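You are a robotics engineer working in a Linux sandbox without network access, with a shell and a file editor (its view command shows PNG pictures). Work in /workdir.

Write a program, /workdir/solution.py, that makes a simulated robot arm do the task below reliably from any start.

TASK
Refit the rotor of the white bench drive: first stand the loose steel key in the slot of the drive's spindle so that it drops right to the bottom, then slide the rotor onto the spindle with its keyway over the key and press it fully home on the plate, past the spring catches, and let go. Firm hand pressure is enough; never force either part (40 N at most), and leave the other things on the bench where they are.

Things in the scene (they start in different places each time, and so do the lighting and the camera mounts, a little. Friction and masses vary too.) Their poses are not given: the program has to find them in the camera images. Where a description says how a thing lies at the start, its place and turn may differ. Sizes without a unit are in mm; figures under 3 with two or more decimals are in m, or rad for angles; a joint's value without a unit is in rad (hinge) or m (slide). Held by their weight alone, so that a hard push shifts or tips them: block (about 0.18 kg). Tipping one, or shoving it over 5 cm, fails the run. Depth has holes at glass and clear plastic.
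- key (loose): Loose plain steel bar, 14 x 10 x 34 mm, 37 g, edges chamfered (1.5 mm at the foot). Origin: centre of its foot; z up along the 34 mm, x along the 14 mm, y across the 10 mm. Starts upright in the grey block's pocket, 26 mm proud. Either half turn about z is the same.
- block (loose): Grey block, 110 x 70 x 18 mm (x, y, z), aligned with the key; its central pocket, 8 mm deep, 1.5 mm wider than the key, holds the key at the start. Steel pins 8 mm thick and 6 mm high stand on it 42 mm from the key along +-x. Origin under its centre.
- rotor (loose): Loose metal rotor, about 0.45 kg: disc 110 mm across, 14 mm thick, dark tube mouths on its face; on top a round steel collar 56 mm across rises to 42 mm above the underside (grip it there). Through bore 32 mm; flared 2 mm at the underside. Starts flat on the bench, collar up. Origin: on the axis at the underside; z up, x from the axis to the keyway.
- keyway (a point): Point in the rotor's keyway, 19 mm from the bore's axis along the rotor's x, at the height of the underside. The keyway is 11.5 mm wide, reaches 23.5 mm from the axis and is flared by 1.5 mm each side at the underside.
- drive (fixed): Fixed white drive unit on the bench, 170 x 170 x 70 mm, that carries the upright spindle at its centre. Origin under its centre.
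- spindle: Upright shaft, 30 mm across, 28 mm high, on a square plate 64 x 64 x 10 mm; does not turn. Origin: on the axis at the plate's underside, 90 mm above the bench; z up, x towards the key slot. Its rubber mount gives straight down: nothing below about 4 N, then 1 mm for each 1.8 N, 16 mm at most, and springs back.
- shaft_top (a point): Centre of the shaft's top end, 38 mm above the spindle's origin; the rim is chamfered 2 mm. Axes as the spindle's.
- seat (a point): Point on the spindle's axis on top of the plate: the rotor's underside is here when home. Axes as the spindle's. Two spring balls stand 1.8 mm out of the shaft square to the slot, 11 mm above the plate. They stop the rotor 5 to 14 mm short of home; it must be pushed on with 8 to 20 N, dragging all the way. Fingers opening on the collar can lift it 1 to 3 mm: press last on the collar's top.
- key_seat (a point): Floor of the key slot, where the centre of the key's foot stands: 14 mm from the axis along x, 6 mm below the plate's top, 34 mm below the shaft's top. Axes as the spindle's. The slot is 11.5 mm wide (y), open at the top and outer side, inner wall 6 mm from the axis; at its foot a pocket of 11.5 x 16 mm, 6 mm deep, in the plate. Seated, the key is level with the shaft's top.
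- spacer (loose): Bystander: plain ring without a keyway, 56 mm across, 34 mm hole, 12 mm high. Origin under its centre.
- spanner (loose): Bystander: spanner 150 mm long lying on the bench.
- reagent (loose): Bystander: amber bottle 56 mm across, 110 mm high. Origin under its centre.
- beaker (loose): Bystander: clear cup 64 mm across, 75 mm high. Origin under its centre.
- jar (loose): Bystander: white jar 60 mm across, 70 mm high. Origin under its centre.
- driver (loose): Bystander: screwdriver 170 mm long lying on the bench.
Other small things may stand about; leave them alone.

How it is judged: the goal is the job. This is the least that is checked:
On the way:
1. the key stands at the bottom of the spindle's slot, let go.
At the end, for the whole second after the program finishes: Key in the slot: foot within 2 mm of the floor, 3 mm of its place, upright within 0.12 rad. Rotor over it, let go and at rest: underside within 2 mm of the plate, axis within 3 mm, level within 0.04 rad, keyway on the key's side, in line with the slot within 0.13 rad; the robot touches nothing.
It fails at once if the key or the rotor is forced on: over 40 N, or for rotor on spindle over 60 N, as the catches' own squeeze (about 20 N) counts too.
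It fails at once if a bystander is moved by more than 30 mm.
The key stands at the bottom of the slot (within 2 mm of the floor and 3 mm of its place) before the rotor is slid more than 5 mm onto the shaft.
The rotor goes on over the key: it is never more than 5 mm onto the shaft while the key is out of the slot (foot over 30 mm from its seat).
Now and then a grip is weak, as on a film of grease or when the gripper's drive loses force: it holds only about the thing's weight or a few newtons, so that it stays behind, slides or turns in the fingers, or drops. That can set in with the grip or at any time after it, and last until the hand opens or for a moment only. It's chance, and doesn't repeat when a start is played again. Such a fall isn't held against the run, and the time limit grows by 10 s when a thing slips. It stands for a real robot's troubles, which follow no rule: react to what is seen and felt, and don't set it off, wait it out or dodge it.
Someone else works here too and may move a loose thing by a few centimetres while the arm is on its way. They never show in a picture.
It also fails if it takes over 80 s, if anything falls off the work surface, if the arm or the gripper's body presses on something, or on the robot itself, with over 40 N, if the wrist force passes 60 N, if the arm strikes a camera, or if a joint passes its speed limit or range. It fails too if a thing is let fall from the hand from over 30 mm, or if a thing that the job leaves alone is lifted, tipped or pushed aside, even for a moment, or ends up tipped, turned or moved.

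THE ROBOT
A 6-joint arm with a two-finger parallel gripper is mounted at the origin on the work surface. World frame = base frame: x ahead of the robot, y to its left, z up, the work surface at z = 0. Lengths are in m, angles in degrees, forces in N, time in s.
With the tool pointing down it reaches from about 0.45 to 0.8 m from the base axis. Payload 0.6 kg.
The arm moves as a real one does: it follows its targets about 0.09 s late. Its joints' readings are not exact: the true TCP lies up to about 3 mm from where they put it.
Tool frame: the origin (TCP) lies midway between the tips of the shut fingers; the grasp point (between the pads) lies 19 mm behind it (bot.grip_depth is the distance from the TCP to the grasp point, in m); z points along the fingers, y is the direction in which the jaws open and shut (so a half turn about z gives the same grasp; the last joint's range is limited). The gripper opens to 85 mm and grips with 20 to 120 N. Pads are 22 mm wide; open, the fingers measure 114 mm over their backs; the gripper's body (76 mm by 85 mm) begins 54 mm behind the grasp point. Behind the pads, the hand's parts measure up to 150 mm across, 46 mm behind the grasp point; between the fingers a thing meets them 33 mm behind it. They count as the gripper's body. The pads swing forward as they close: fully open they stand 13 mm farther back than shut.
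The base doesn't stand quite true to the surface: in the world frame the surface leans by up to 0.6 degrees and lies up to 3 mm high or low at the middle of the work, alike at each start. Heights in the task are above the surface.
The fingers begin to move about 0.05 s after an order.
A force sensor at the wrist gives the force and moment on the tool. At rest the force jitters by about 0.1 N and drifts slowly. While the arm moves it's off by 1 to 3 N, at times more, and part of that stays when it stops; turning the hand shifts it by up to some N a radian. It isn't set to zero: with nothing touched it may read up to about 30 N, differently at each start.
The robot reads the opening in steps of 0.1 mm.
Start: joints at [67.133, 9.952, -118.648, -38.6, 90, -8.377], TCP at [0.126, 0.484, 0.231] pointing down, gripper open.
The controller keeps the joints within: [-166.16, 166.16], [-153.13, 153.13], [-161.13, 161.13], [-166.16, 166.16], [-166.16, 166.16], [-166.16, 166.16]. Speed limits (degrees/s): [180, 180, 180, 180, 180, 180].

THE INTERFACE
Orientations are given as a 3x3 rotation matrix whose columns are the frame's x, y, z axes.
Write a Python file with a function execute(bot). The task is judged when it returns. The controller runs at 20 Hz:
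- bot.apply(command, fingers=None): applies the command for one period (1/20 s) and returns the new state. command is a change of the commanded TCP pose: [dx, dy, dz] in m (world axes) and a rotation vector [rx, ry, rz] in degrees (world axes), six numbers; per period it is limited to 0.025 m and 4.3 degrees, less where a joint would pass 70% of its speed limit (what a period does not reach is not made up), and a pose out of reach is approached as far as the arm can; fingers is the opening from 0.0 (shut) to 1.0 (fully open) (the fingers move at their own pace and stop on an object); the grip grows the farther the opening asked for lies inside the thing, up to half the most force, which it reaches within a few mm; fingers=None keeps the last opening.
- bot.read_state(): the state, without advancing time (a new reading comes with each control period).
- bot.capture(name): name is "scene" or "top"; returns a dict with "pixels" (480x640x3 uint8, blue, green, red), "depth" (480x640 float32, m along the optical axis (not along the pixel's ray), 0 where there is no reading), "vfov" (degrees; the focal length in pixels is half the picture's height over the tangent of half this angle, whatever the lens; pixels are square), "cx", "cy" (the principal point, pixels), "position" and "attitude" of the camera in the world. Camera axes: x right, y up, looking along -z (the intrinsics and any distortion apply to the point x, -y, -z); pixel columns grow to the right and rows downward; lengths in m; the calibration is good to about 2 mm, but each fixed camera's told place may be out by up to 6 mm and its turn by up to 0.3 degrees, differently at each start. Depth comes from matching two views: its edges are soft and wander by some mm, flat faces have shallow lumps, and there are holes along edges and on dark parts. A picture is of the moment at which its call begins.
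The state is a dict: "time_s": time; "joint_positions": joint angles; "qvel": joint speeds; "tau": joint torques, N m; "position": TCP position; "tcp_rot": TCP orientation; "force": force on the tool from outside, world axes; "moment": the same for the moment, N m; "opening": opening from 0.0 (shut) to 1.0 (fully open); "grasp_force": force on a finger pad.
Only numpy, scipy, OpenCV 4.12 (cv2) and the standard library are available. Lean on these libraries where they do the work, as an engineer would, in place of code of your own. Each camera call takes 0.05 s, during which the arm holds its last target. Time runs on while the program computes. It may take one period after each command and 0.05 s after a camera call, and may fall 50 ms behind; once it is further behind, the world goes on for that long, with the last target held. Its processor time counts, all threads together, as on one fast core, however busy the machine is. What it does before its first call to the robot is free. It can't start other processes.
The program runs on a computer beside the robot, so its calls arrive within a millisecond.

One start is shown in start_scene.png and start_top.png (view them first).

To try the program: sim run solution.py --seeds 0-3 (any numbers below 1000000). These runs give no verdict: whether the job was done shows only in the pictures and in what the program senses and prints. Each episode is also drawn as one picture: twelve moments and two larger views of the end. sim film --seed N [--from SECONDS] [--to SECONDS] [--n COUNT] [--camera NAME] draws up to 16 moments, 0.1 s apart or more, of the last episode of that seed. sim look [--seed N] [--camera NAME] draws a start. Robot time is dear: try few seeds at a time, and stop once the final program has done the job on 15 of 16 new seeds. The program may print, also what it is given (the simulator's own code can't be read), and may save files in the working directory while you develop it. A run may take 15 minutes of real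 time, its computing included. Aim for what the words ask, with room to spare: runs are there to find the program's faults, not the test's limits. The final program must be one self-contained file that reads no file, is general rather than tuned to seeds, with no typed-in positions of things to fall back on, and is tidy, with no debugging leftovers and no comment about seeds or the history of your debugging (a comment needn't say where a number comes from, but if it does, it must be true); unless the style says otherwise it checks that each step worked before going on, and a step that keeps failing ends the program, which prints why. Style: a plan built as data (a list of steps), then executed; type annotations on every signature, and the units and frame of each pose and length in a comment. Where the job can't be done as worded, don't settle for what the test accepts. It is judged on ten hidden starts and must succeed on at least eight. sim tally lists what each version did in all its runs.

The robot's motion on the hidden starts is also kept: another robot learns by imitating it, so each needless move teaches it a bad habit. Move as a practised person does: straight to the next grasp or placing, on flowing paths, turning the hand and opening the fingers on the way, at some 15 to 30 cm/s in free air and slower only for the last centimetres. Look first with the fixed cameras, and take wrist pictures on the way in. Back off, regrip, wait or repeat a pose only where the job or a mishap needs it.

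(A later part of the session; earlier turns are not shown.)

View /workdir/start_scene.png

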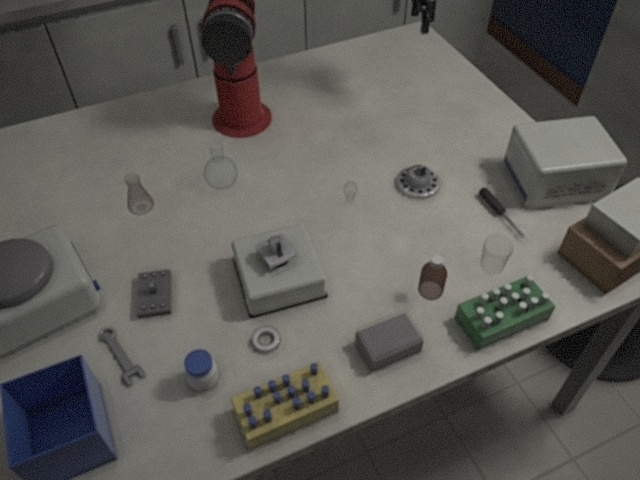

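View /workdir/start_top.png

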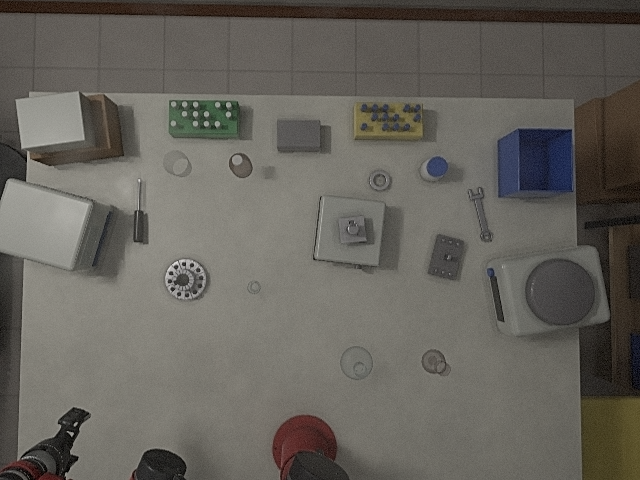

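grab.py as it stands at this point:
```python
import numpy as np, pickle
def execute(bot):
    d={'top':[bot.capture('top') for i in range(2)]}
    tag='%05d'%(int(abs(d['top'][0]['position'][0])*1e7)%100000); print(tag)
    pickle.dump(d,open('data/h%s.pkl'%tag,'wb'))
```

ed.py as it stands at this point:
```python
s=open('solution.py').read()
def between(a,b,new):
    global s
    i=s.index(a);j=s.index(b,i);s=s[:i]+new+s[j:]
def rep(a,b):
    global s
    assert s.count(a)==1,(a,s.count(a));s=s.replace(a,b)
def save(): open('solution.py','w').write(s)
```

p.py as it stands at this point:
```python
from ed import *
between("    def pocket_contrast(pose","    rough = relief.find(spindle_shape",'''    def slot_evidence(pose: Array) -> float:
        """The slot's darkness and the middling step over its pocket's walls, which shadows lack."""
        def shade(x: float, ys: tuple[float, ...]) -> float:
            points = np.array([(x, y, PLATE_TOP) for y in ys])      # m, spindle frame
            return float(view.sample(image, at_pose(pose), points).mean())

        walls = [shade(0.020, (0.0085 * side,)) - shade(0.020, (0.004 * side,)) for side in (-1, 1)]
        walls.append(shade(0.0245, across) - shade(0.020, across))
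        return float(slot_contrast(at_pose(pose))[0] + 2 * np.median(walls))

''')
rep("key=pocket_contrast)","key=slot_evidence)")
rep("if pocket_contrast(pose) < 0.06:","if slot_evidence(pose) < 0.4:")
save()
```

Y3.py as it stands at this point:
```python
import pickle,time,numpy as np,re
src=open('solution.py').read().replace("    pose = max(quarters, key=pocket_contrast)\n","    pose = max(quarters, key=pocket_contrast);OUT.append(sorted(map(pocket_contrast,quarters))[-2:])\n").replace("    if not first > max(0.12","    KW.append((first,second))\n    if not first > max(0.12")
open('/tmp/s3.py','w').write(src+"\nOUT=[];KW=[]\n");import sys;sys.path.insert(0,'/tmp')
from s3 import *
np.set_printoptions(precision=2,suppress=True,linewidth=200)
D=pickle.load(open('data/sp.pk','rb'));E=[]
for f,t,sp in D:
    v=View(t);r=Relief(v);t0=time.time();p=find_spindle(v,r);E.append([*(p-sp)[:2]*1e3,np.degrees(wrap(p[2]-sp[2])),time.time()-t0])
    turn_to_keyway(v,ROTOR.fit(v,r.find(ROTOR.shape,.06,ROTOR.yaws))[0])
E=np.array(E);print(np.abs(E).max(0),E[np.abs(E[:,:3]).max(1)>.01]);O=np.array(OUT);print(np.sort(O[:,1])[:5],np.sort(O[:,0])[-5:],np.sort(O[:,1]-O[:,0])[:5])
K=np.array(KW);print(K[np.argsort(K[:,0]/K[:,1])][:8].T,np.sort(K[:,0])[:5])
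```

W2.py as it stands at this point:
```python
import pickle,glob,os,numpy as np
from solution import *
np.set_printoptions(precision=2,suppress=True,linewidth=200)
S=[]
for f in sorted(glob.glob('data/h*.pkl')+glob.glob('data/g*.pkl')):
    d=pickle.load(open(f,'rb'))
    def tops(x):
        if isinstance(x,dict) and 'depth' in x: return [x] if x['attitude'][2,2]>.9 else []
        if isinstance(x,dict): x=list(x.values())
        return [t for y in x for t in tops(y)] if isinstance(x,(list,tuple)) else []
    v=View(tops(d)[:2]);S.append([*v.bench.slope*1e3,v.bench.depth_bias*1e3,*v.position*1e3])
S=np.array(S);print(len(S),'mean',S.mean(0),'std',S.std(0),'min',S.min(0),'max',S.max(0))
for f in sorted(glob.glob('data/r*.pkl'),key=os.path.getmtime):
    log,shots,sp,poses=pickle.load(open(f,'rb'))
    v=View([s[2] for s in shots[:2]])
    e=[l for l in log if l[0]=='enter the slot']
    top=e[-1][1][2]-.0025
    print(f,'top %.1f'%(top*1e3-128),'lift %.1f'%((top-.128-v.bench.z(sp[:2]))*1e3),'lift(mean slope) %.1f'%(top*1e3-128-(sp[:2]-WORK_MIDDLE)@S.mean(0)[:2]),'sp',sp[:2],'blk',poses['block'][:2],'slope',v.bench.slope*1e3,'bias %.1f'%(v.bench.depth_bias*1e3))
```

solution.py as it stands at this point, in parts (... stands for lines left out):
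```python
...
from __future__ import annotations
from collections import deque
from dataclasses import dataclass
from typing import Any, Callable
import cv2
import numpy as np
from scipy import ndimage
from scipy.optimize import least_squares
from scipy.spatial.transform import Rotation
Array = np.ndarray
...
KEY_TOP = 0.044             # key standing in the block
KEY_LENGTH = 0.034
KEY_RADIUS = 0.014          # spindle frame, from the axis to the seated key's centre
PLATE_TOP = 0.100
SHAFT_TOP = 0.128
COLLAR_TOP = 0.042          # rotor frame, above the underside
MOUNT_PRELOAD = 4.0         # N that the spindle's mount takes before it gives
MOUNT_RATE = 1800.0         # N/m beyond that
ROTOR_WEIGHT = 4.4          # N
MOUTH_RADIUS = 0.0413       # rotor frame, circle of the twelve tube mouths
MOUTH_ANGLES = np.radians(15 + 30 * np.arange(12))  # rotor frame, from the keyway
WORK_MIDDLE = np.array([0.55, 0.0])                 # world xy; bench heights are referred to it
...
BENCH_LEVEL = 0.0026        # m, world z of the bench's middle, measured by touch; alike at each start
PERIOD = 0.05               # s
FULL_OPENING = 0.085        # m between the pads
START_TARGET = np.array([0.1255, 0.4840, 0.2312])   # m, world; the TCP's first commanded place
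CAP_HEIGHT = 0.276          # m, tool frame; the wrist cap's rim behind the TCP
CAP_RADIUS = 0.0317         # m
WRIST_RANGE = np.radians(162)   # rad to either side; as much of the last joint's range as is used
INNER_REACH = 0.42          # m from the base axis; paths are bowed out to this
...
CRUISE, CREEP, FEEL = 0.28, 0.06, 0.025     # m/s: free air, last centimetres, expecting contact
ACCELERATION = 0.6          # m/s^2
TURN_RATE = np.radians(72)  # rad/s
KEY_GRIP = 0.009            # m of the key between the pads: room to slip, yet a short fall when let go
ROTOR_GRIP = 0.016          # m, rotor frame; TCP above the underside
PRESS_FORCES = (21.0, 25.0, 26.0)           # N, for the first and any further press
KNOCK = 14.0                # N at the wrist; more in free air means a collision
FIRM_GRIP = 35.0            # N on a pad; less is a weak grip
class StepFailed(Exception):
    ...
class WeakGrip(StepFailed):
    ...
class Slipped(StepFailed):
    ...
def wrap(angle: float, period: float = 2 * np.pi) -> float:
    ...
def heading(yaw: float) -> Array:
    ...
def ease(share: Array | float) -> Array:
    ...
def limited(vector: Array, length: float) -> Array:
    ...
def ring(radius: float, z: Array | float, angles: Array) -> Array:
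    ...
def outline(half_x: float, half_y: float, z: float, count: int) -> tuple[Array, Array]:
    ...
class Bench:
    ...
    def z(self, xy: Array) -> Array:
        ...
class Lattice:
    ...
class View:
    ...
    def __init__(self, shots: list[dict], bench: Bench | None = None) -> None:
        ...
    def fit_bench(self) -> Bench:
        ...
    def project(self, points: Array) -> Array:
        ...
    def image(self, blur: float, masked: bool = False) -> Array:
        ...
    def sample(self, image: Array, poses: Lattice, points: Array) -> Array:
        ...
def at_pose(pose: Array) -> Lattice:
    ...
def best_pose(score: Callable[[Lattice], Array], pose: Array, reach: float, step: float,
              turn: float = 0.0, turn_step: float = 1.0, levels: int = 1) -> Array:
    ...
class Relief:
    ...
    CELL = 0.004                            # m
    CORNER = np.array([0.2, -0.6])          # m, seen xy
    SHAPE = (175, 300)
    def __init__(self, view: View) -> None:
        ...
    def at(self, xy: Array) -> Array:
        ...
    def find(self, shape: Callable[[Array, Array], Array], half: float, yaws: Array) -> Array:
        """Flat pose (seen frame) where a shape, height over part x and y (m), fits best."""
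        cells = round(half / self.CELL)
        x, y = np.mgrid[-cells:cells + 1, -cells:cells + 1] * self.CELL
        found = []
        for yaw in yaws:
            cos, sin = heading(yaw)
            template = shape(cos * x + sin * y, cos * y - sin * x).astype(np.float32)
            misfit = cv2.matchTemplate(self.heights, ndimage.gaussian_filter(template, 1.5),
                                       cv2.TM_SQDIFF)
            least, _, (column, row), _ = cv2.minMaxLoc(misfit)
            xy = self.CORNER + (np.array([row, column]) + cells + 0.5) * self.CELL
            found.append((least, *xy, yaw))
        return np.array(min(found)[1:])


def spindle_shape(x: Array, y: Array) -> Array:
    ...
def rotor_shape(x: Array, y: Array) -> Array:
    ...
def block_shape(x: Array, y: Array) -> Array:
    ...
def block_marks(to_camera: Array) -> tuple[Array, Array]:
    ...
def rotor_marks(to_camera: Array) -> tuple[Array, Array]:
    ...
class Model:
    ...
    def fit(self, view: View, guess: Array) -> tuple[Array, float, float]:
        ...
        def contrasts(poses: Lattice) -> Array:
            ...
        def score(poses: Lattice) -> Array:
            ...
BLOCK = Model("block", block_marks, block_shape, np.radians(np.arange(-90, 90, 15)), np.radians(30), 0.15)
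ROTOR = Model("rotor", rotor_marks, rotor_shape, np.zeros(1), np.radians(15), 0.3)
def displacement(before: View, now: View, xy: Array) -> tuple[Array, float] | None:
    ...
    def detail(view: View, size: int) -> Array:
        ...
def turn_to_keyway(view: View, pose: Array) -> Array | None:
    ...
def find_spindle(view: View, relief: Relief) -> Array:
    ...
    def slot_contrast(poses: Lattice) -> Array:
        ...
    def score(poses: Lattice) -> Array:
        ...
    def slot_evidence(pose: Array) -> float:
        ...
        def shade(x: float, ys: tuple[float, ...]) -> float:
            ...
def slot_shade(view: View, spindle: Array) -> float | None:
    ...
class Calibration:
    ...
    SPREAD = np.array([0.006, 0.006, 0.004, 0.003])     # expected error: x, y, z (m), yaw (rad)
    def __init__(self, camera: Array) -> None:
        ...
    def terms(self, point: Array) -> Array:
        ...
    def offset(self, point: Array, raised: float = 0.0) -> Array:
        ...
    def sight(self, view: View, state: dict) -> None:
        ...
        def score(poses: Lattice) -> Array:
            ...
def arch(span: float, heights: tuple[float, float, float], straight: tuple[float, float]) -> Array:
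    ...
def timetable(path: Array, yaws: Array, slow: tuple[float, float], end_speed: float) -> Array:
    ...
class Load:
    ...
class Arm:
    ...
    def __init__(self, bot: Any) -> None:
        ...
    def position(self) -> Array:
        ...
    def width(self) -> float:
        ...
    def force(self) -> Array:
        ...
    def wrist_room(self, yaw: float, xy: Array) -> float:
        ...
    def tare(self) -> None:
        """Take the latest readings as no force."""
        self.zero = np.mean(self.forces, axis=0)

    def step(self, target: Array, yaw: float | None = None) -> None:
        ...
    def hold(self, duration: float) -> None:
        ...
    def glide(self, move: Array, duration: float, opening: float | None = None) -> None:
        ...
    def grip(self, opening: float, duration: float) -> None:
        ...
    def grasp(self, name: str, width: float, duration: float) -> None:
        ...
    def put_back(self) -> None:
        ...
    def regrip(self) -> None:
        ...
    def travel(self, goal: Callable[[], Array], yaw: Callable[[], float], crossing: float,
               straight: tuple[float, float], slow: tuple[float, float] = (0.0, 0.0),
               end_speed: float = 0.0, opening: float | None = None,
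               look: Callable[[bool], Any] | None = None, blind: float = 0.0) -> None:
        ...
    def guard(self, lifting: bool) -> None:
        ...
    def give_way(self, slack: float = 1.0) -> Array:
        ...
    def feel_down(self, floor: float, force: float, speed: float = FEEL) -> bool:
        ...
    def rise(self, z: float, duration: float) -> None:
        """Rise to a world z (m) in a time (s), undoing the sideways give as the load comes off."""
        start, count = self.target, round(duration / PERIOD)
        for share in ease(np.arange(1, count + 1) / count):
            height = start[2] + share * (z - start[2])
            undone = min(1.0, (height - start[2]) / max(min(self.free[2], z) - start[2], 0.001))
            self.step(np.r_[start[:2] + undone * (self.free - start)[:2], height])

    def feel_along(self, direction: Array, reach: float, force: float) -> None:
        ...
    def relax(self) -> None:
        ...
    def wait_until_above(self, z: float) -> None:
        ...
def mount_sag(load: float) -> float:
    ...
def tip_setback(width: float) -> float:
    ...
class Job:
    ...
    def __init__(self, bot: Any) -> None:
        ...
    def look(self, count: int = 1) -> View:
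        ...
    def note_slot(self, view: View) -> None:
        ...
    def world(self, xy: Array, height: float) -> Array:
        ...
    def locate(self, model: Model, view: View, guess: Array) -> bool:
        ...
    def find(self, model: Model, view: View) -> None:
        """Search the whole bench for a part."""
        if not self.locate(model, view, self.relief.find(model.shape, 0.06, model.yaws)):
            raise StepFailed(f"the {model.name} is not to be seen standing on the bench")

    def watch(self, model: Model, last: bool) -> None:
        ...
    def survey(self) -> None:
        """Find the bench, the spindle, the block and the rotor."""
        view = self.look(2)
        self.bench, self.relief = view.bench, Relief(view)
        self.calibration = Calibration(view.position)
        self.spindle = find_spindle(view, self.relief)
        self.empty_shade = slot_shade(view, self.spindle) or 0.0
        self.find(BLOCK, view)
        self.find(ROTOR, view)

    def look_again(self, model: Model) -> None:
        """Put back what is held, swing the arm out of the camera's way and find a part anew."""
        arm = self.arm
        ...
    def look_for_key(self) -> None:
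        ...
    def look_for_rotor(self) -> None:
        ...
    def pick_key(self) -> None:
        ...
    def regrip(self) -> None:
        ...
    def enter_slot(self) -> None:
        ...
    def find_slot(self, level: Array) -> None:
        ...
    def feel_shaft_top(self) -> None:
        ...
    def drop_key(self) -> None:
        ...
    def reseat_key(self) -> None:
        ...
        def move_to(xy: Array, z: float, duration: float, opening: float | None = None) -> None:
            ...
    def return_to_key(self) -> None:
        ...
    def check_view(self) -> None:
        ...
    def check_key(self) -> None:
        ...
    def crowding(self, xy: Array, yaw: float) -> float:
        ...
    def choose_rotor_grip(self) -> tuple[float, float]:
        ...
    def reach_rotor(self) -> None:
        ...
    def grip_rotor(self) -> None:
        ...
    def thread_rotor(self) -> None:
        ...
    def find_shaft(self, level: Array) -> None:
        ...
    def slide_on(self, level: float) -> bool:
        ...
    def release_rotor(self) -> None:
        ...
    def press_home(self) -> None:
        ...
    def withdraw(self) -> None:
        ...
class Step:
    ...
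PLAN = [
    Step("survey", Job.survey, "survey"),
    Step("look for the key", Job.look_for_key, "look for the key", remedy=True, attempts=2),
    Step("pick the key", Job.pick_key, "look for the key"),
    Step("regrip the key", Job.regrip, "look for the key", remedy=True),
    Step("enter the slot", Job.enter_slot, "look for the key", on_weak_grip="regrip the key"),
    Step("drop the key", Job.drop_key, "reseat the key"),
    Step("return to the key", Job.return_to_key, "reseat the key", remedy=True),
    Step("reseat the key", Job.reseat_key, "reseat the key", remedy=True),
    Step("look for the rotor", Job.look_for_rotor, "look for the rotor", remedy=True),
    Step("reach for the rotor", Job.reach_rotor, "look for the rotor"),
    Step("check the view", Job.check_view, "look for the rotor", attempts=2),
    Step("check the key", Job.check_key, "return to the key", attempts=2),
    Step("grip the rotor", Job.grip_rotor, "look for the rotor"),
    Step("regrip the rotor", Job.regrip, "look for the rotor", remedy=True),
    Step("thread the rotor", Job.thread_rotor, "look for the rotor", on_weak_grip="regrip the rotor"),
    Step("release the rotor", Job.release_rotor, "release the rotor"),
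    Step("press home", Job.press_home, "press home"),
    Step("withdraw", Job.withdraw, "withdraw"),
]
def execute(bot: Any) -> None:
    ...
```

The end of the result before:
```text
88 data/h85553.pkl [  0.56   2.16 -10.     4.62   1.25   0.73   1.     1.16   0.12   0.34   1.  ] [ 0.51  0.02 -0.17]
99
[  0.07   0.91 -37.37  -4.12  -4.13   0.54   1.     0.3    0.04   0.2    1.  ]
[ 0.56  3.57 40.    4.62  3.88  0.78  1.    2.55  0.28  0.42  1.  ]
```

```bash
cd /workdir && sim run solution.py --seeds 500-507 | grep -v drawn
```

```text
seed 500: ran (23.1 s)
  peaks (forces smoothed over 0.04 s; joint_speed as a share of its limit): {'wrist_N': 21.59, 'joint_speed': 0.47}; upsets: ['rotor was moved 22 mm at 11.7 s']
  printed:
    The key is seated and the rotor is home.
seed 501: ran (20.65 s, 0.05 s of it while the program computed)
  peaks (forces smoothed over 0.04 s; joint_speed as a share of its limit): {'wrist_N': 21.19, 'joint_speed': 0.38}
  printed:
    The key is seated and the rotor is home.
seed 502: ran (21.15 s)
  peaks (forces smoothed over 0.04 s; joint_speed as a share of its limit): {'wrist_N': 21.43, 'joint_speed': 0.31}; upsets: ['rotor was moved 20 mm at 1.5 s']
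  printed:
    The key is seated and the rotor is home.
seed 503: ran (20.55 s)
  peaks (forces smoothed over 0.04 s; joint_speed as a share of its limit): {'wrist_N': 21.51, 'joint_speed': 0.59}
  printed:
    The key is seated and the rotor is home.
seed 504: ran (23.4 s)
  peaks (forces smoothed over 0.04 s; joint_speed as a share of its limit): {'wrist_N': 21.78, 'joint_speed': 0.38}
  printed:
    The key is seated and the rotor is home.
seed 505: ran (21.3 s)
  peaks (forces smoothed over 0.04 s; joint_speed as a share of its limit): {'wrist_N': 22.23, 'joint_speed': 0.36}
  printed:
    The key is seated and the rotor is home.
seed 506: ran (27.75 s)
  peaks (forces smoothed over 0.04 s; joint_speed as a share of its limit): {'wrist_N': 16.49, 'joint_speed': 0.62}; upsets: ['rotor was moved 34 mm at 1.4 s']
  printed:
    reach for the rotor: the rotor has been moved
    check the key: the key is not standing in the slot
    check the key: the key is not standing in the slot
    Stopped: 'check the key' failed 2 times.
seed 507: ran (19.85 s)
  peaks (forces smoothed over 0.04 s; joint_speed as a share of its limit): {'wrist_N': 22.49, 'joint_speed': 0.45}
  printed:
    The key is seated and the rotor is home.
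8 run
```

```bash
cd /workdir && f=$(ls -t pics/film_*_506.png | head -1); cp $f vb.png; sim film --seed 506 --from 2 --to 12 --n 16 --camera top | tee o.txt; cp $(awk '{print $2}' o.txt) vc.png
```

View /workdir/vb.png

View /workdir/vc.png

```text
picture: /workdir/pics/part_2_506.png
```

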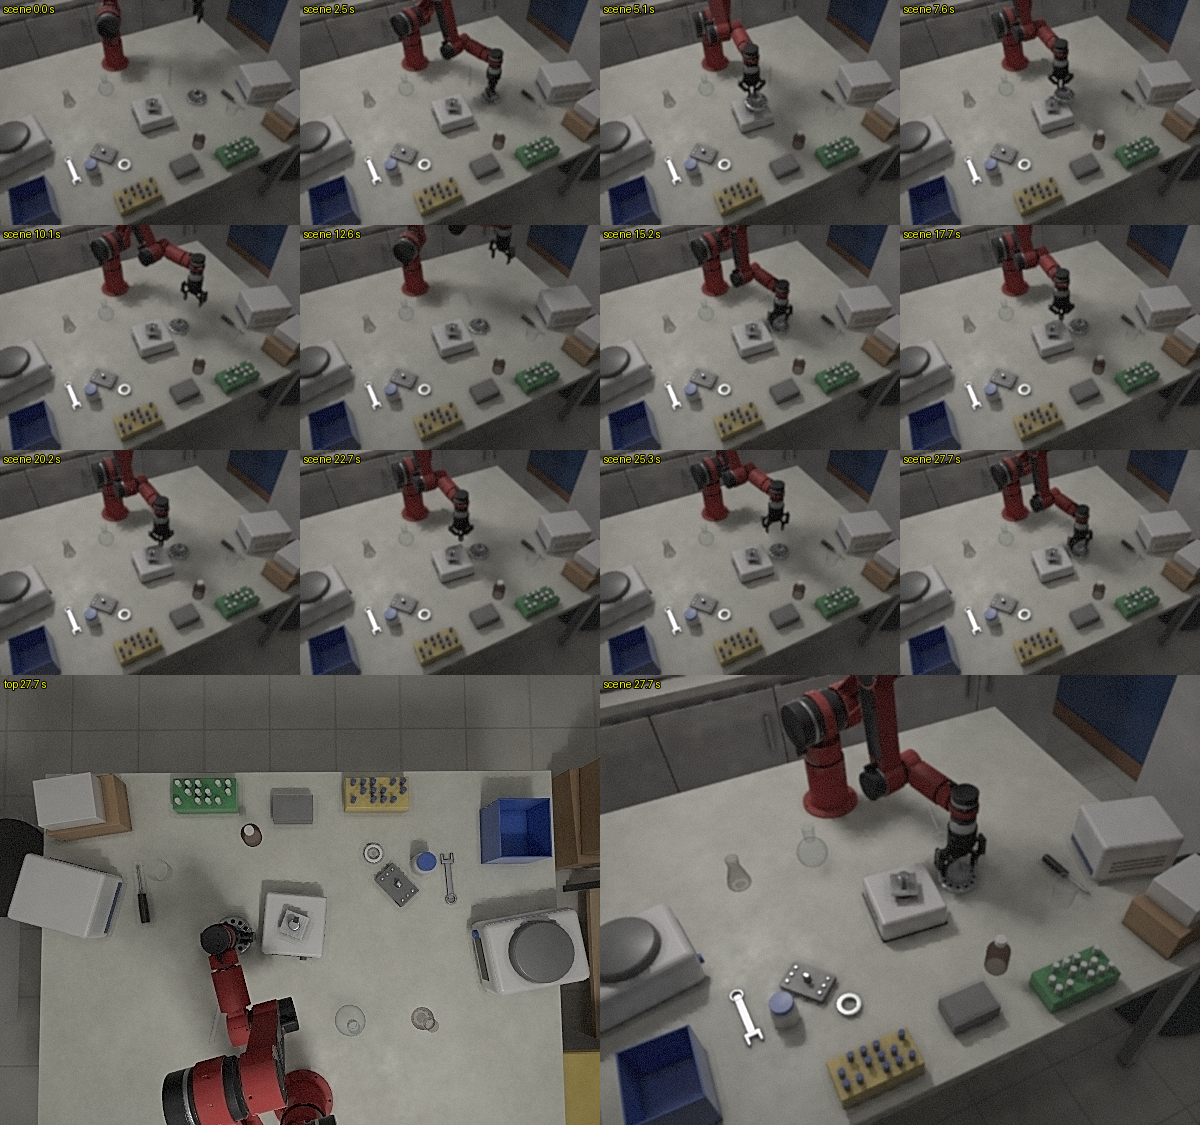

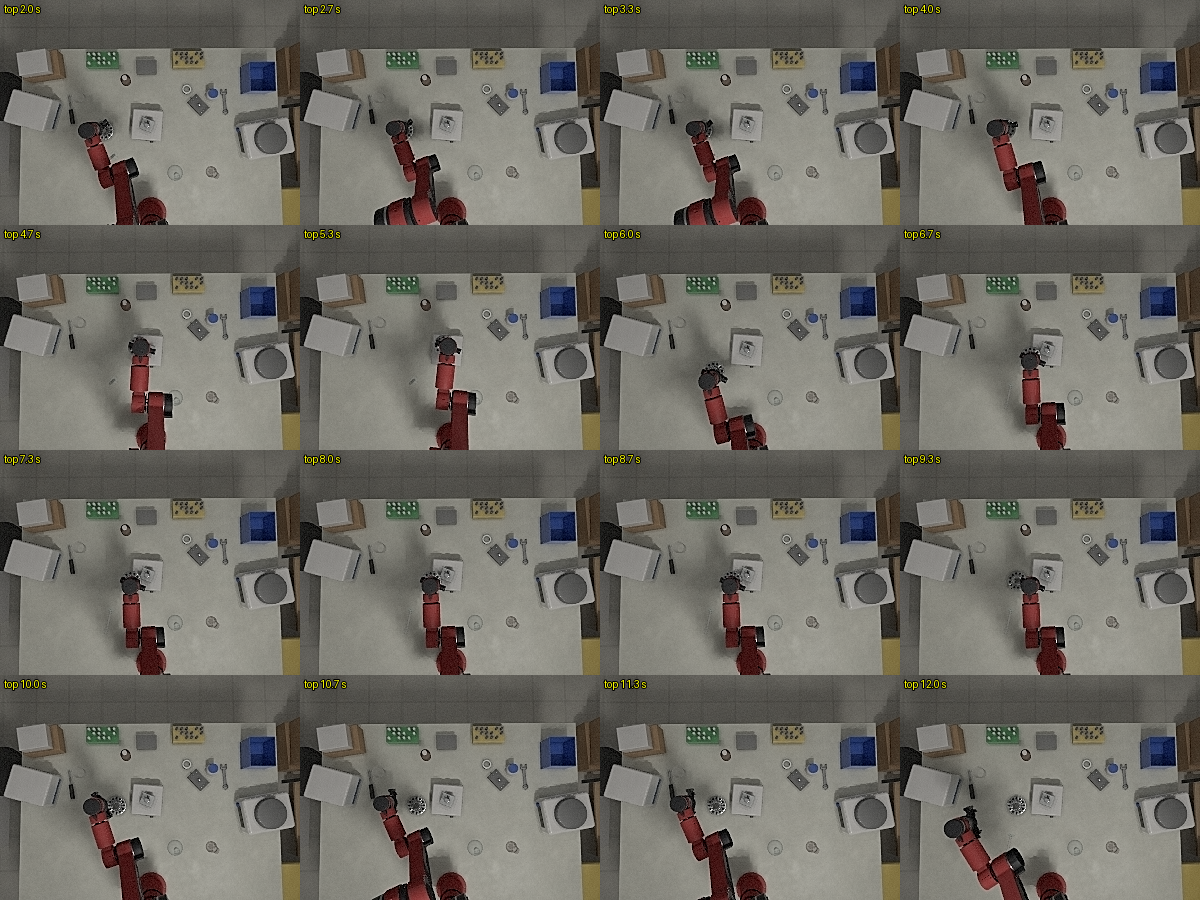

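```bash
cd /workdir && ls data/h* > before.txt; sim run grab.py --seeds 506 >/dev/null; F=$(ls data/h* | comm -13 before.txt -); echo $F; cat > Y6.py <<E
import pickle,numpy as np,cv2
from solution import *
np.set_printoptions(precision=3,suppress=True)
t=pickle.load(open('$F','rb'))['top'];v=View(t);r=Relief(v)
print(find_spindle(v,r))
for m in(BLOCK,ROTOR):
    g=r.find(m.shape,.06,m.yaws);print(m.name,g,m.fit(v,g))
h=cv2.applyColorMap(np.clip(r.heights[::-1,::-1]*4000+30,0,255).astype('u1'),cv2.COLORMAP_JET)
cv2.imwrite('va.png',np.hstack([cv2.resize(h,(823,480),interpolation=0),t[0]['pixels']]))
E
python3 Y6.py
```

View /workdir/va.png

```text
data/h90614.pkl
[ 0.496  0.022 -0.375]
block [0.482 0.298 1.047] (array([0.486, 0.283, 0.844]), 0.2009647846221924, 1.0)
rotor [0.482 0.302 0.   ] (array([0.484, 0.3  , 0.026]), 0.7377810478210449, 1.0)
```

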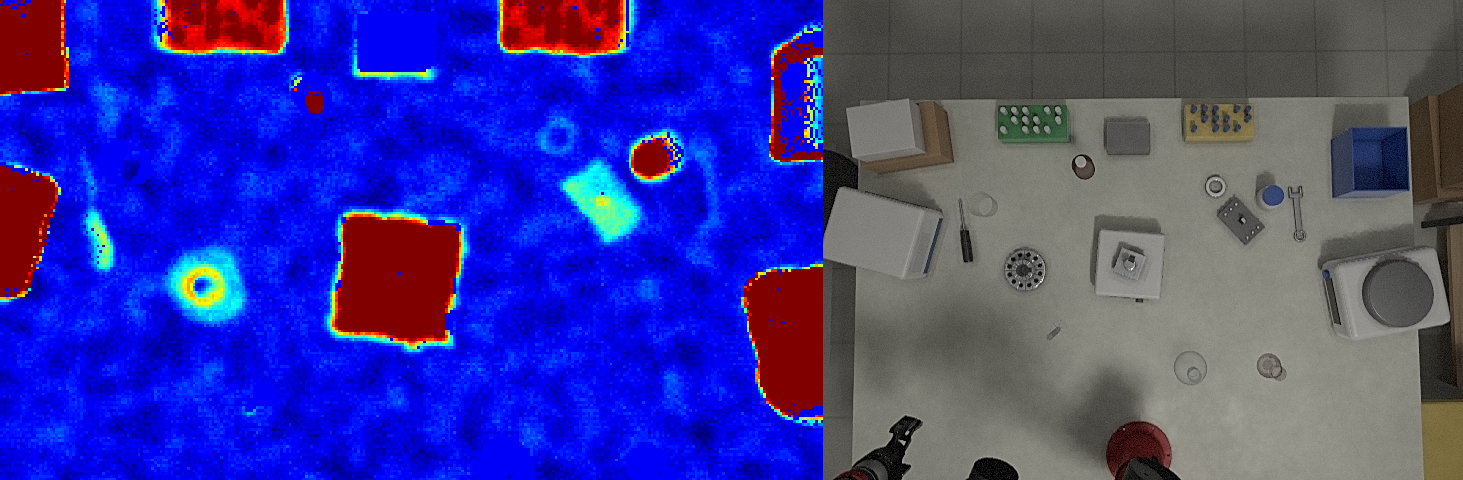

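```bash
cd /workdir && cat > p.py <<'E'
from ed import *
rep('''        """Flat pose (seen frame) where a shape, height over part x and y (m), fits best."""
''','''        """Flat pose (seen frame) where a shape, height over part x and y (m), fits best.

        Only the shape and a narrow border count, so that a tall neighbour does not spoil the fit.
        """
''')
rep('''            misfit = cv2.matchTemplate(self.heights, ndimage.gaussian_filter(template, 1.5),
                                       cv2.TM_SQDIFF)
''','''            counted = ndimage.binary_dilation(ndimage.binary_fill_holes(template), iterations=3)
            misfit = cv2.matchTemplate(self.heights, ndimage.gaussian_filter(template, 1.5),
                                       cv2.TM_SQDIFF, mask=counted.astype(np.uint8))
''')
rep("found.append((least, *xy, yaw))","found.append((least / counted.sum(), *xy, yaw))")
rep('''        """Take the latest readings as no force."""
        self.zero = np.mean(self.forces, axis=0)
''','''        """Take the latest readings as no force."""
        self.zero, self.free = np.mean(self.forces, axis=0), self.target
''')
rep('''        start, count = self.target, round(duration / PERIOD)
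        for share in ease(np.arange(1, count + 1) / count):
''','''        start, count = self.target, round(duration / PERIOD)
        given = limited((start - self.free)[:2], 0.012)     # m, world xy
        for share in ease(np.arange(1, count + 1) / count):
''')
rep("start[:2] + undone * (self.free - start)[:2], height","start[:2] - undone * given, height")
save()
E
python3 p.py; cat > Y7.py <<'E'
import pickle,glob,time,numpy as np,cv2
from solution import *
np.set_printoptions(precision=2,suppress=True,linewidth=200)
old=pickle.load(open('data/sp.pk','rb'));names={d[0] for d in old}
D=[(f,pickle.load(open(f,'rb'))['top']) for f in sorted(glob.glob('data/h*.pkl')) if f not in names]+[d[:2] for d in old]
RS=[(f,Relief(View(t))) for f,t in D]
def test(m,it,clip):
    R=[];x,y=np.mgrid[-17:18,-17:18]*.004
    for f,r in RS:
        M=[];H=np.minimum(r.heights,np.float32(clip))
        for yaw in m.yaws:
            c,s=heading(yaw);t=m.shape(c*x+s*y,c*y-s*x).astype('f4');k=ndimage.binary_dilation(ndimage.binary_fill_holes(t),iterations=it)
            M.append(cv2.matchTemplate(H,ndimage.gaussian_filter(t,1.5),cv2.TM_SQDIFF,mask=k.astype('u1'))/k.sum())
        M=np.sqrt(np.min(M,0))*1e3;a,_,p,_=cv2.minMaxLoc(M);cv2.circle(M,p,15,99,-1);b,_,q,_=cv2.minMaxLoc(M)
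        R.append((a,b,*(r.CORNER+(np.array(q[::-1])+17.5)*.004)))
    R=np.array(R);i=np.argsort(R[:,1]/R[:,0])[:5];print(m.name,it,clip,'best max %.1f second min %.1f'%(R[:,0].max(),R[:,1].min()),'ratio',R[i,1]/R[i,0],R[i,2:].tolist()[:2])
for m in(BLOCK,ROTOR):
    for it in(1,2,3):
        for clip in(.05,9): test(m,it,clip)
t=time.time();RS[0][1].find(BLOCK.shape,.06,BLOCK.yaws);print(time.time()-t)
E
python3 Y7.py
```

```text
block 1 0.05 best max 4.4 second min 7.2 ratio [1.81 1.82 1.84 1.85 1.85] [[0.406, -0.23399999999999999], [0.538, -0.15799999999999997]]
block 1 9 best max 4.4 second min 7.2 ratio [1.81 1.82 1.84 1.85 1.85] [[0.406, -0.23399999999999999], [0.538, -0.15799999999999997]]
block 2 0.05 best max 4.5 second min 7.0 ratio [1.68 1.76 1.77 1.79 1.79] [[0.47000000000000003, 0.246], [0.41000000000000003, -0.23399999999999999]]
block 2 9 best max 4.5 second min 7.0 ratio [1.68 1.76 1.77 1.79 1.79] [[0.47000000000000003, 0.246], [0.41000000000000003, -0.23399999999999999]]
block 3 0.05 best max 4.4 second min 6.9 ratio [1.62 1.77 1.78 1.78 1.79] [[0.47000000000000003, 0.246], [0.37, -0.20599999999999996]]
block 3 9 best max 4.4 second min 6.9 ratio [1.62 1.77 1.78 1.78 1.79] [[0.47000000000000003, 0.246], [0.37, -0.20599999999999996]]
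rotor 1 0.05 best max 5.8 second min 7.0 ratio [1.31 1.31 1.32 1.39 1.4 ] [[0.55, 0.23399999999999999], [0.55, 0.366]]
rotor 1 9 best max 5.8 second min 7.0 ratio [1.31 1.31 1.32 1.39 1.4 ] [[0.55, 0.23399999999999999], [0.55, 0.366]]
rotor 2 0.05 best max 5.6 second min 7.0 ratio [1.37 1.37 1.39 1.43 1.44] [[0.55, 0.23399999999999999], [0.382, 0.246]]
rotor 2 9 best max 5.6 second min 7.0 ratio [1.37 1.37 1.39 1.43 1.44] [[0.55, 0.23399999999999999], [0.382, 0.246]]
rotor 3 0.05 best max 5.4 second min 6.8 ratio [1.4  1.41 1.44 1.45 1.45] [[0.386, 0.246], [0.554, 0.23399999999999999]]
rotor 3 9 best max 5.4 second min 6.8 ratio [1.4  1.41 1.44 1.45 1.45] [[0.386, 0.246], [0.554, 0.23399999999999999]]
0.07089781761169434
```

```bash
cd /workdir && cat > p.py <<'E'
from ed import *
rep("self.relief.find(model.shape, 0.06, model.yaws)","self.relief.find(model.shape, 0.068, model.yaws)")
rep('''        self.find(ROTOR, view)

''','''        self.find(ROTOR, view)
        if np.linalg.norm((self.poses["block"] - self.poses["rotor"])[:2]) < 0.06:
            raise StepFailed("the block and the rotor cannot be told apart")

''')
save()
E
python3 p.py; awk 'length>108' solution.py; sed -i 's/,\.06,/,.068,/g' Y4.py; python3 Y4.py all
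```

View /workdir/vc.png

```text
89 data/h85553.pkl [  0.56   2.16 -10.     4.62   1.25   0.73   1.     1.16   0.12   0.34   1.  ] [ 0.51  0.02 -0.17]
100
[  0.07   0.91 -37.37  -4.12  -4.13   0.54   1.     0.3    0.04   0.2    1.  ]
[ 0.56  3.57 40.    4.62  3.88  0.78  1.    2.55  0.28  0.42  1.  ]
```

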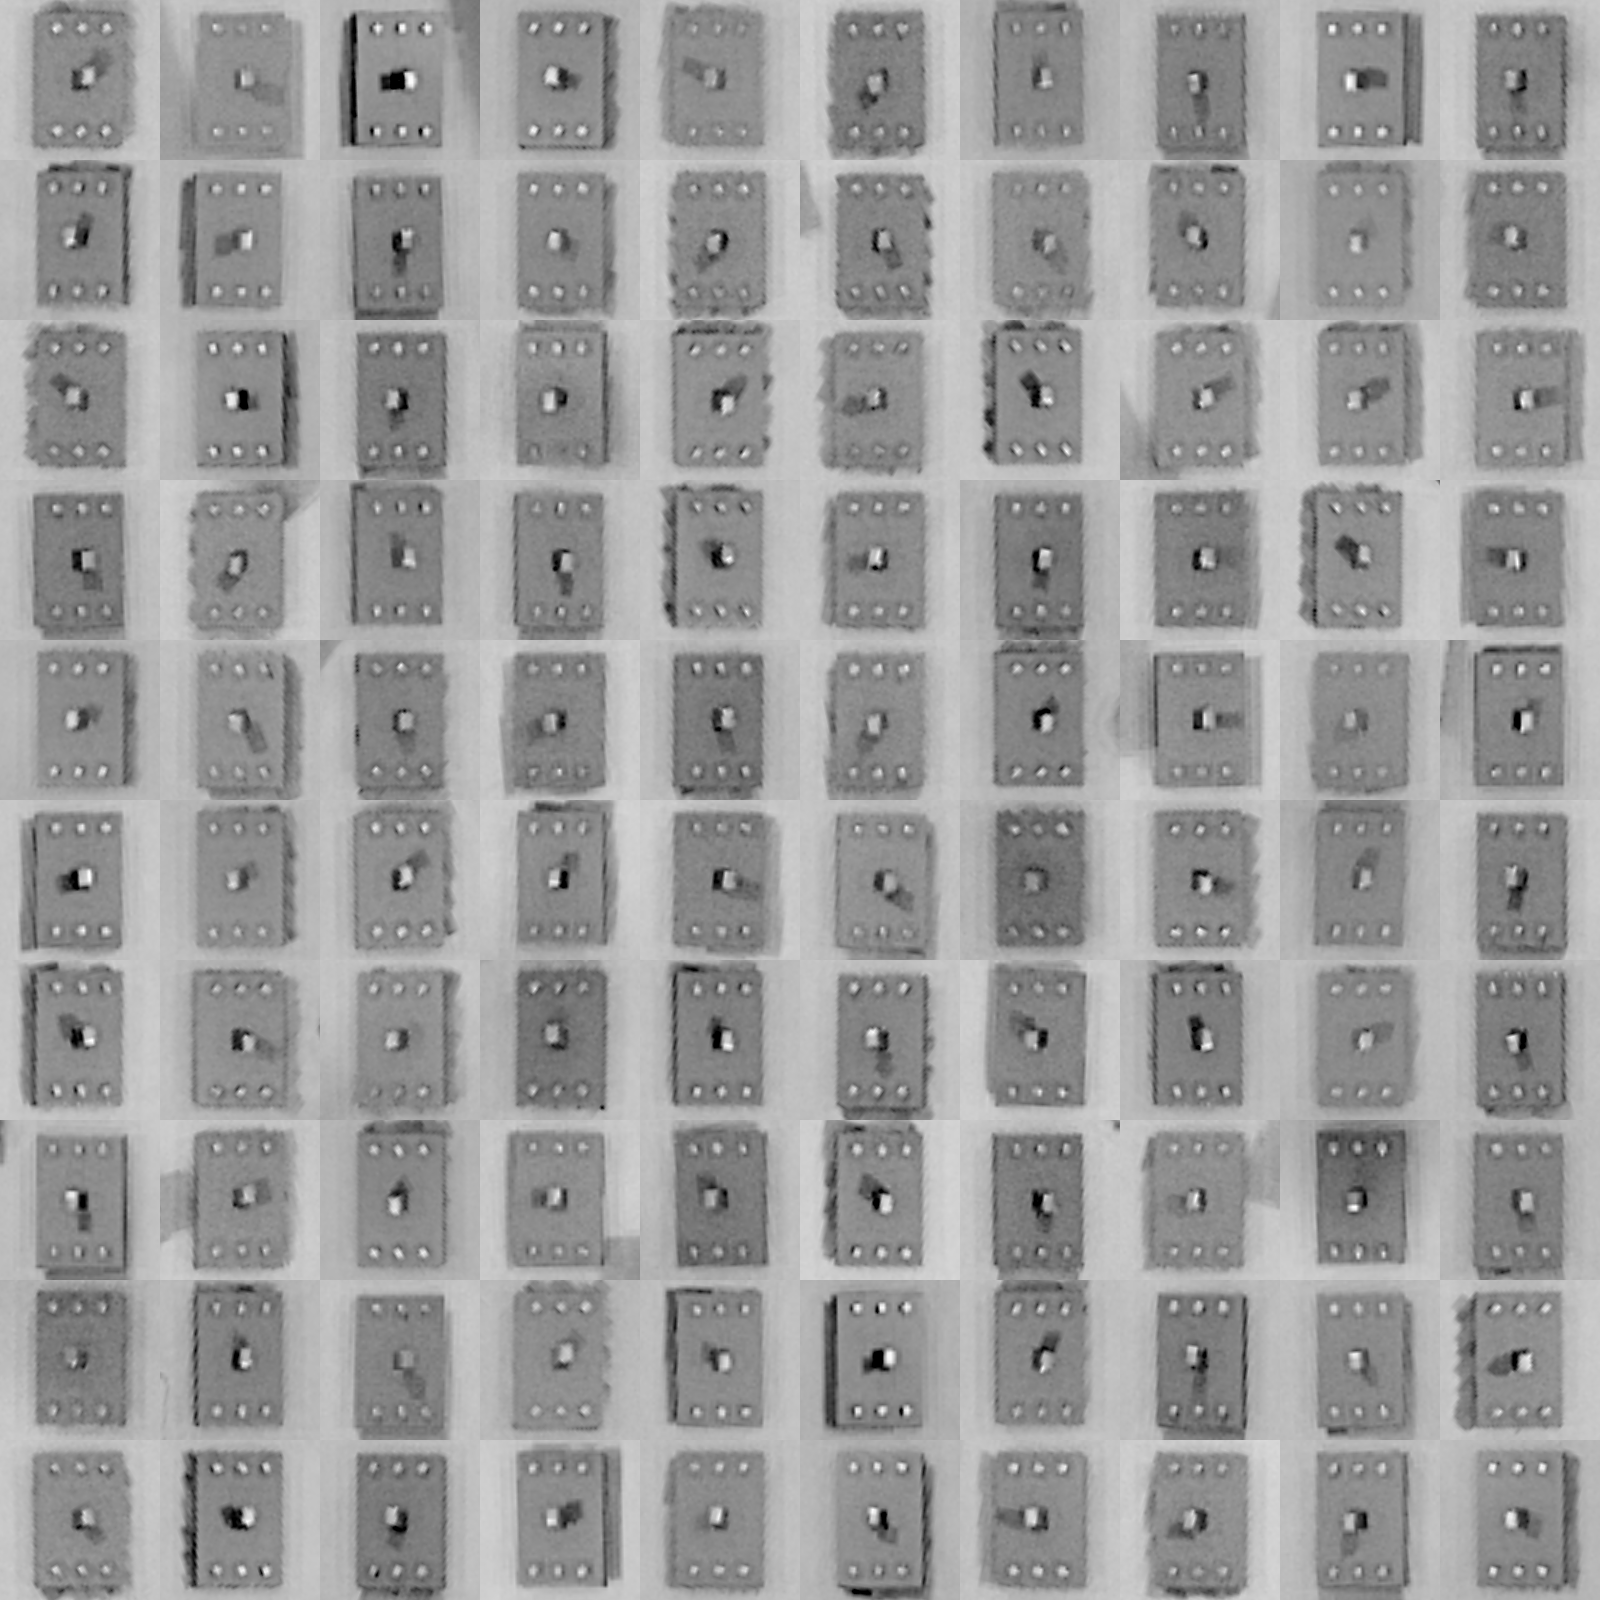

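```bash
cd /workdir && mkdir -p data/seen && python3 - <<'E'
import pickle,glob,os
names={d[0] for d in pickle.load(open('data/sp.pk','rb'))}
for f in glob.glob('data/h*.pkl'):
    if f not in names: os.rename(f,'data/seen/'+os.path.basename(f))
E
sim run grab.py --seeds 1000-1059 | tail -1; python3 Y4.py; python3 -c "
import cv2;cv2.imwrite('vd.png',cv2.resize(cv2.vconcat([cv2.imread('v%s.png'%k) for k in 'abc']),None,fx=.6,fy=.6,interpolation=cv2.INTER_AREA))"
```

View /workdir/vd.png

```text
60 run
25 data/h37505.pkl [  0.57   1.32 -13.     1.    -1.13   0.73   1.     1.4    0.11   0.38   1.  ] [ 0.58 -0.04 -0.23]
26 data/h37721.pkl [ 0.3   1.41  3.    3.25 -1.75  0.75  1.    0.19  0.16  0.27  1.  ] [0.45 0.03 0.05]
27 data/h38378.pkl [ 0.56  2.1  -1.13  1.25  1.13  0.75  1.    1.8   0.12  0.33  1.  ] [ 0.52 -0.09 -0.02]
55 data/h92758.pkl [ 0.27  1.09  2.25 -0.5  -2.13  0.76  1.    0.77  0.1   0.17  1.  ] [0.52 0.07 0.04]
60
[  0.09   0.81 -36.25  -5.    -4.5    0.45   1.     0.19   0.04   0.17   1.  ]
[ 0.57  3.46 33.37  4.13  3.    0.79  1.    3.04  0.31  0.43  1.  ]
```

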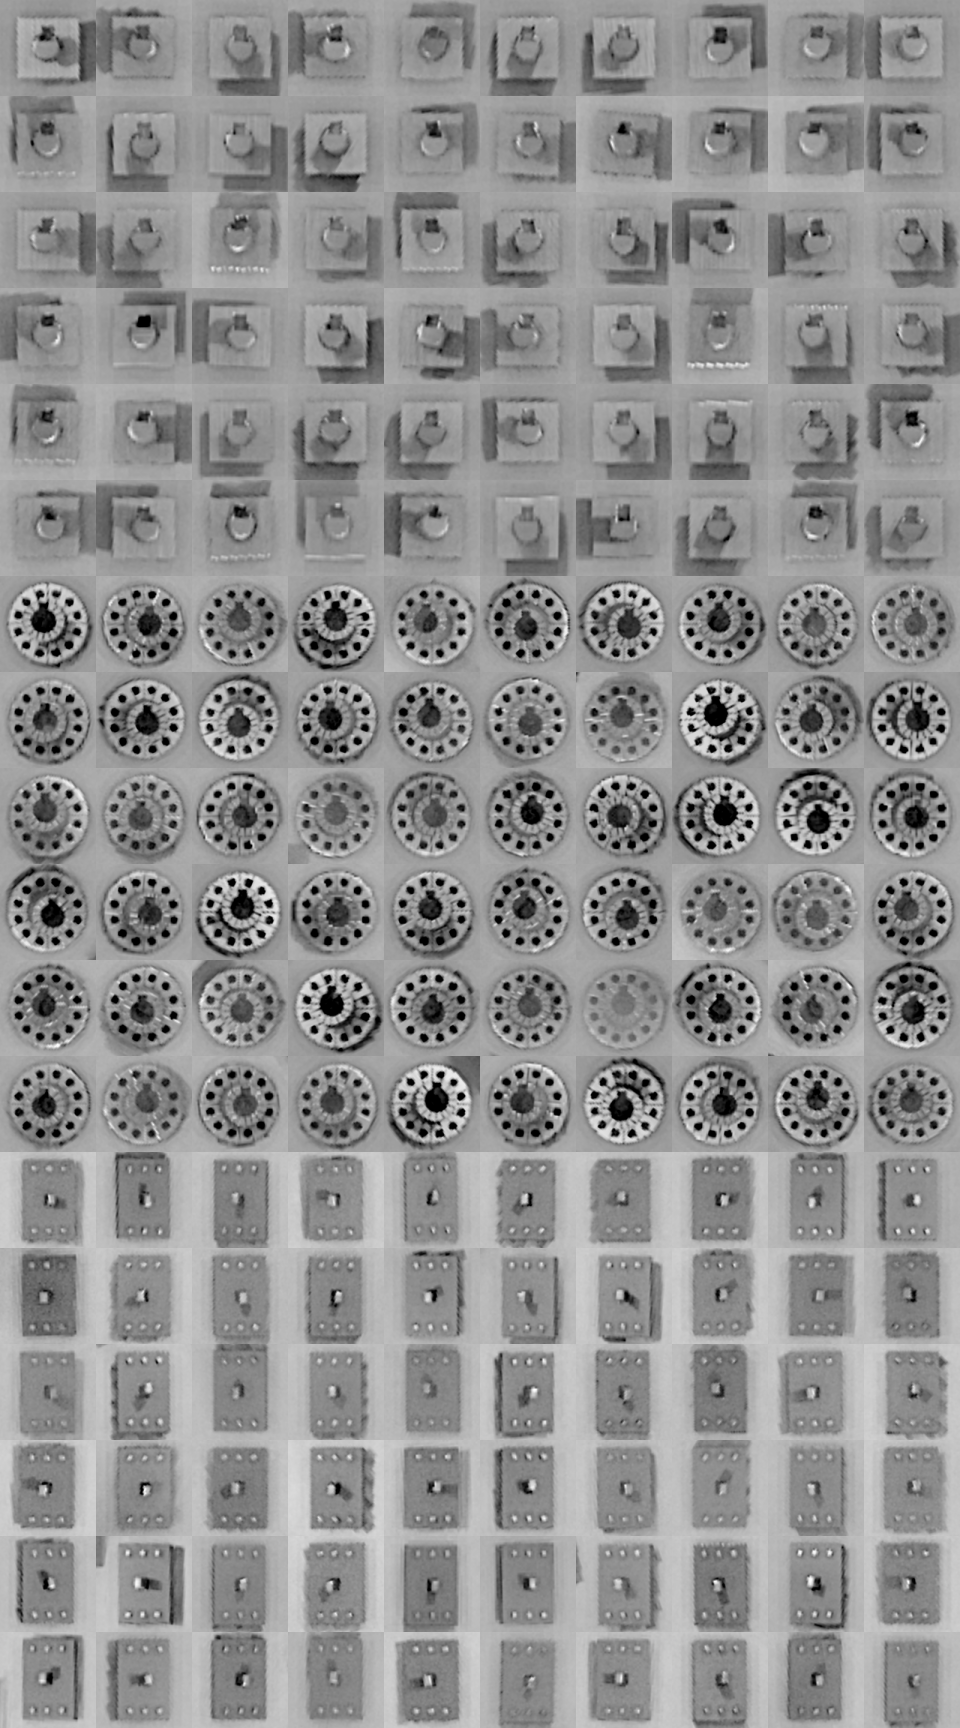

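```bash
cd /workdir && cat > Y8.py <<'E'
import pickle,glob,numpy as np,cv2
from solution import *
np.set_printoptions(precision=2,suppress=True,linewidth=200)
old=pickle.load(open('data/sp.pk','rb'));names={d[0] for d in old}
D=[(f,pickle.load(open(f,'rb'))['top']) for f in sorted(glob.glob('data/h*.pkl')+glob.glob('data/seen/*')) if f not in names]+[d[:2] for d in old]
V=[]
for f,t in D:
    v=View(t);p=ROTOR.fit(v,Relief(v).find(ROTOR.shape,.068,ROTOR.yaws))[0];k=turn_to_keyway(v,p)
    if k is None:
        s=np.linspace(.06,-.06,600);X,Y=np.meshgrid(s,s,indexing='ij');g=v.sample(v.grey,at_pose(p),np.c_[X.ravel(),Y.ravel(),np.full(X.size,.042)]).reshape(600,600);cv2.imwrite('va.png',np.clip(150+(g-np.median(g))*150,0,255));print(f,len(V));bad=len(V);k=p
    V.append((v.image(.5,True),v,k))
G=lambda xs,ys:np.array([(x*1e-3,y*1e-3,.042) for x in xs for y in ys])
def dark(sh):
    d=np.median(sh)+(np.roll(sh,1)+np.roll(sh,-1))/4-1.5*sh;return d-np.median(d)
def ev(n,P,fn):
    R=[]
    for i,(im,v,k) in enumerate(V):
        d=dark(fn(v.sample(im,Lattice(k[:2],k[2]+np.arange(12)*np.pi/6,np.zeros((1,2))),P)));s=np.sort(d)
        if i==bad: b=(int(np.argmax(d)),s[-2:]);continue
        R.append((d[0],d[1:].max()))
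    R=np.array(R);print(n,'first',np.sort(R[:,0])[:3],'ratio',np.sort(R[:,0]/R[:,1])[:4],'bad',b)
for xs in([18,20.5],[17.5,19.5,21.5],[17,19,21]):
  for ys in([-3,0,3],[-4,-2,0,2,4]):
    P=G(xs,ys)
    ev(f'{xs}{ys} mean',P,lambda a:a.mean(1));ev('   med',P,lambda a:np.median(a,1));ev('   lowhalf',P,lambda a:np.sort(a,1)[:,:a.shape[1]//2].mean(1));ev('   q25',P,lambda a:np.quantile(a,.25,1))
E
python3 Y8.py
```

View /workdir/va.png

```text
Traceback (most recent call last):
  File "/workdir/Y8.py", line 10, in <module>
    s=np.linspace(.06,-.06,600);X,Y=np.meshgrid(s,s,indexing='ij');g=v.sample(v.grey,at_pose(p),np.c_[X.ravel(),Y.ravel(),np.full(X.size,.042)]).reshape(600,600);cv2.imwrite('va.png',np.clip(150+(g-np.median(g))*150,0,255));print(f,len(V));bad=len(V);k=p
                                                                     ~~~~~~~~^^^^^^^^^^^^^^^^^^^^^^^^^^^^^^^^^^^^^^^^^^^^^^^^^^^^^^^^^^^^^^^^^^^
  File "/workdir/solution.py", line 187, in sample
    return cv2.remap(image, columns, rows, cv2.INTER_LINEAR, borderMode=cv2.BORDER_REPLICATE)
           ~~~~~~~~~^^^^^^^^^^^^^^^^^^^^^^^^^^^^^^^^^^^^^^^^^^^^^^^^^^^^^^^^^^^^^^^^^^^^^^^^^
cv2.error: OpenCV(4.12.0) /io/opencv/modules/imgproc/src/imgwarp.cpp:1713: error: (-215:Assertion failed) dst.cols < SHRT_MAX && dst.rows < SHRT_MAX && src.cols < SHRT_MAX && src.rows < SHRT_MAX in function 'remap'
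```

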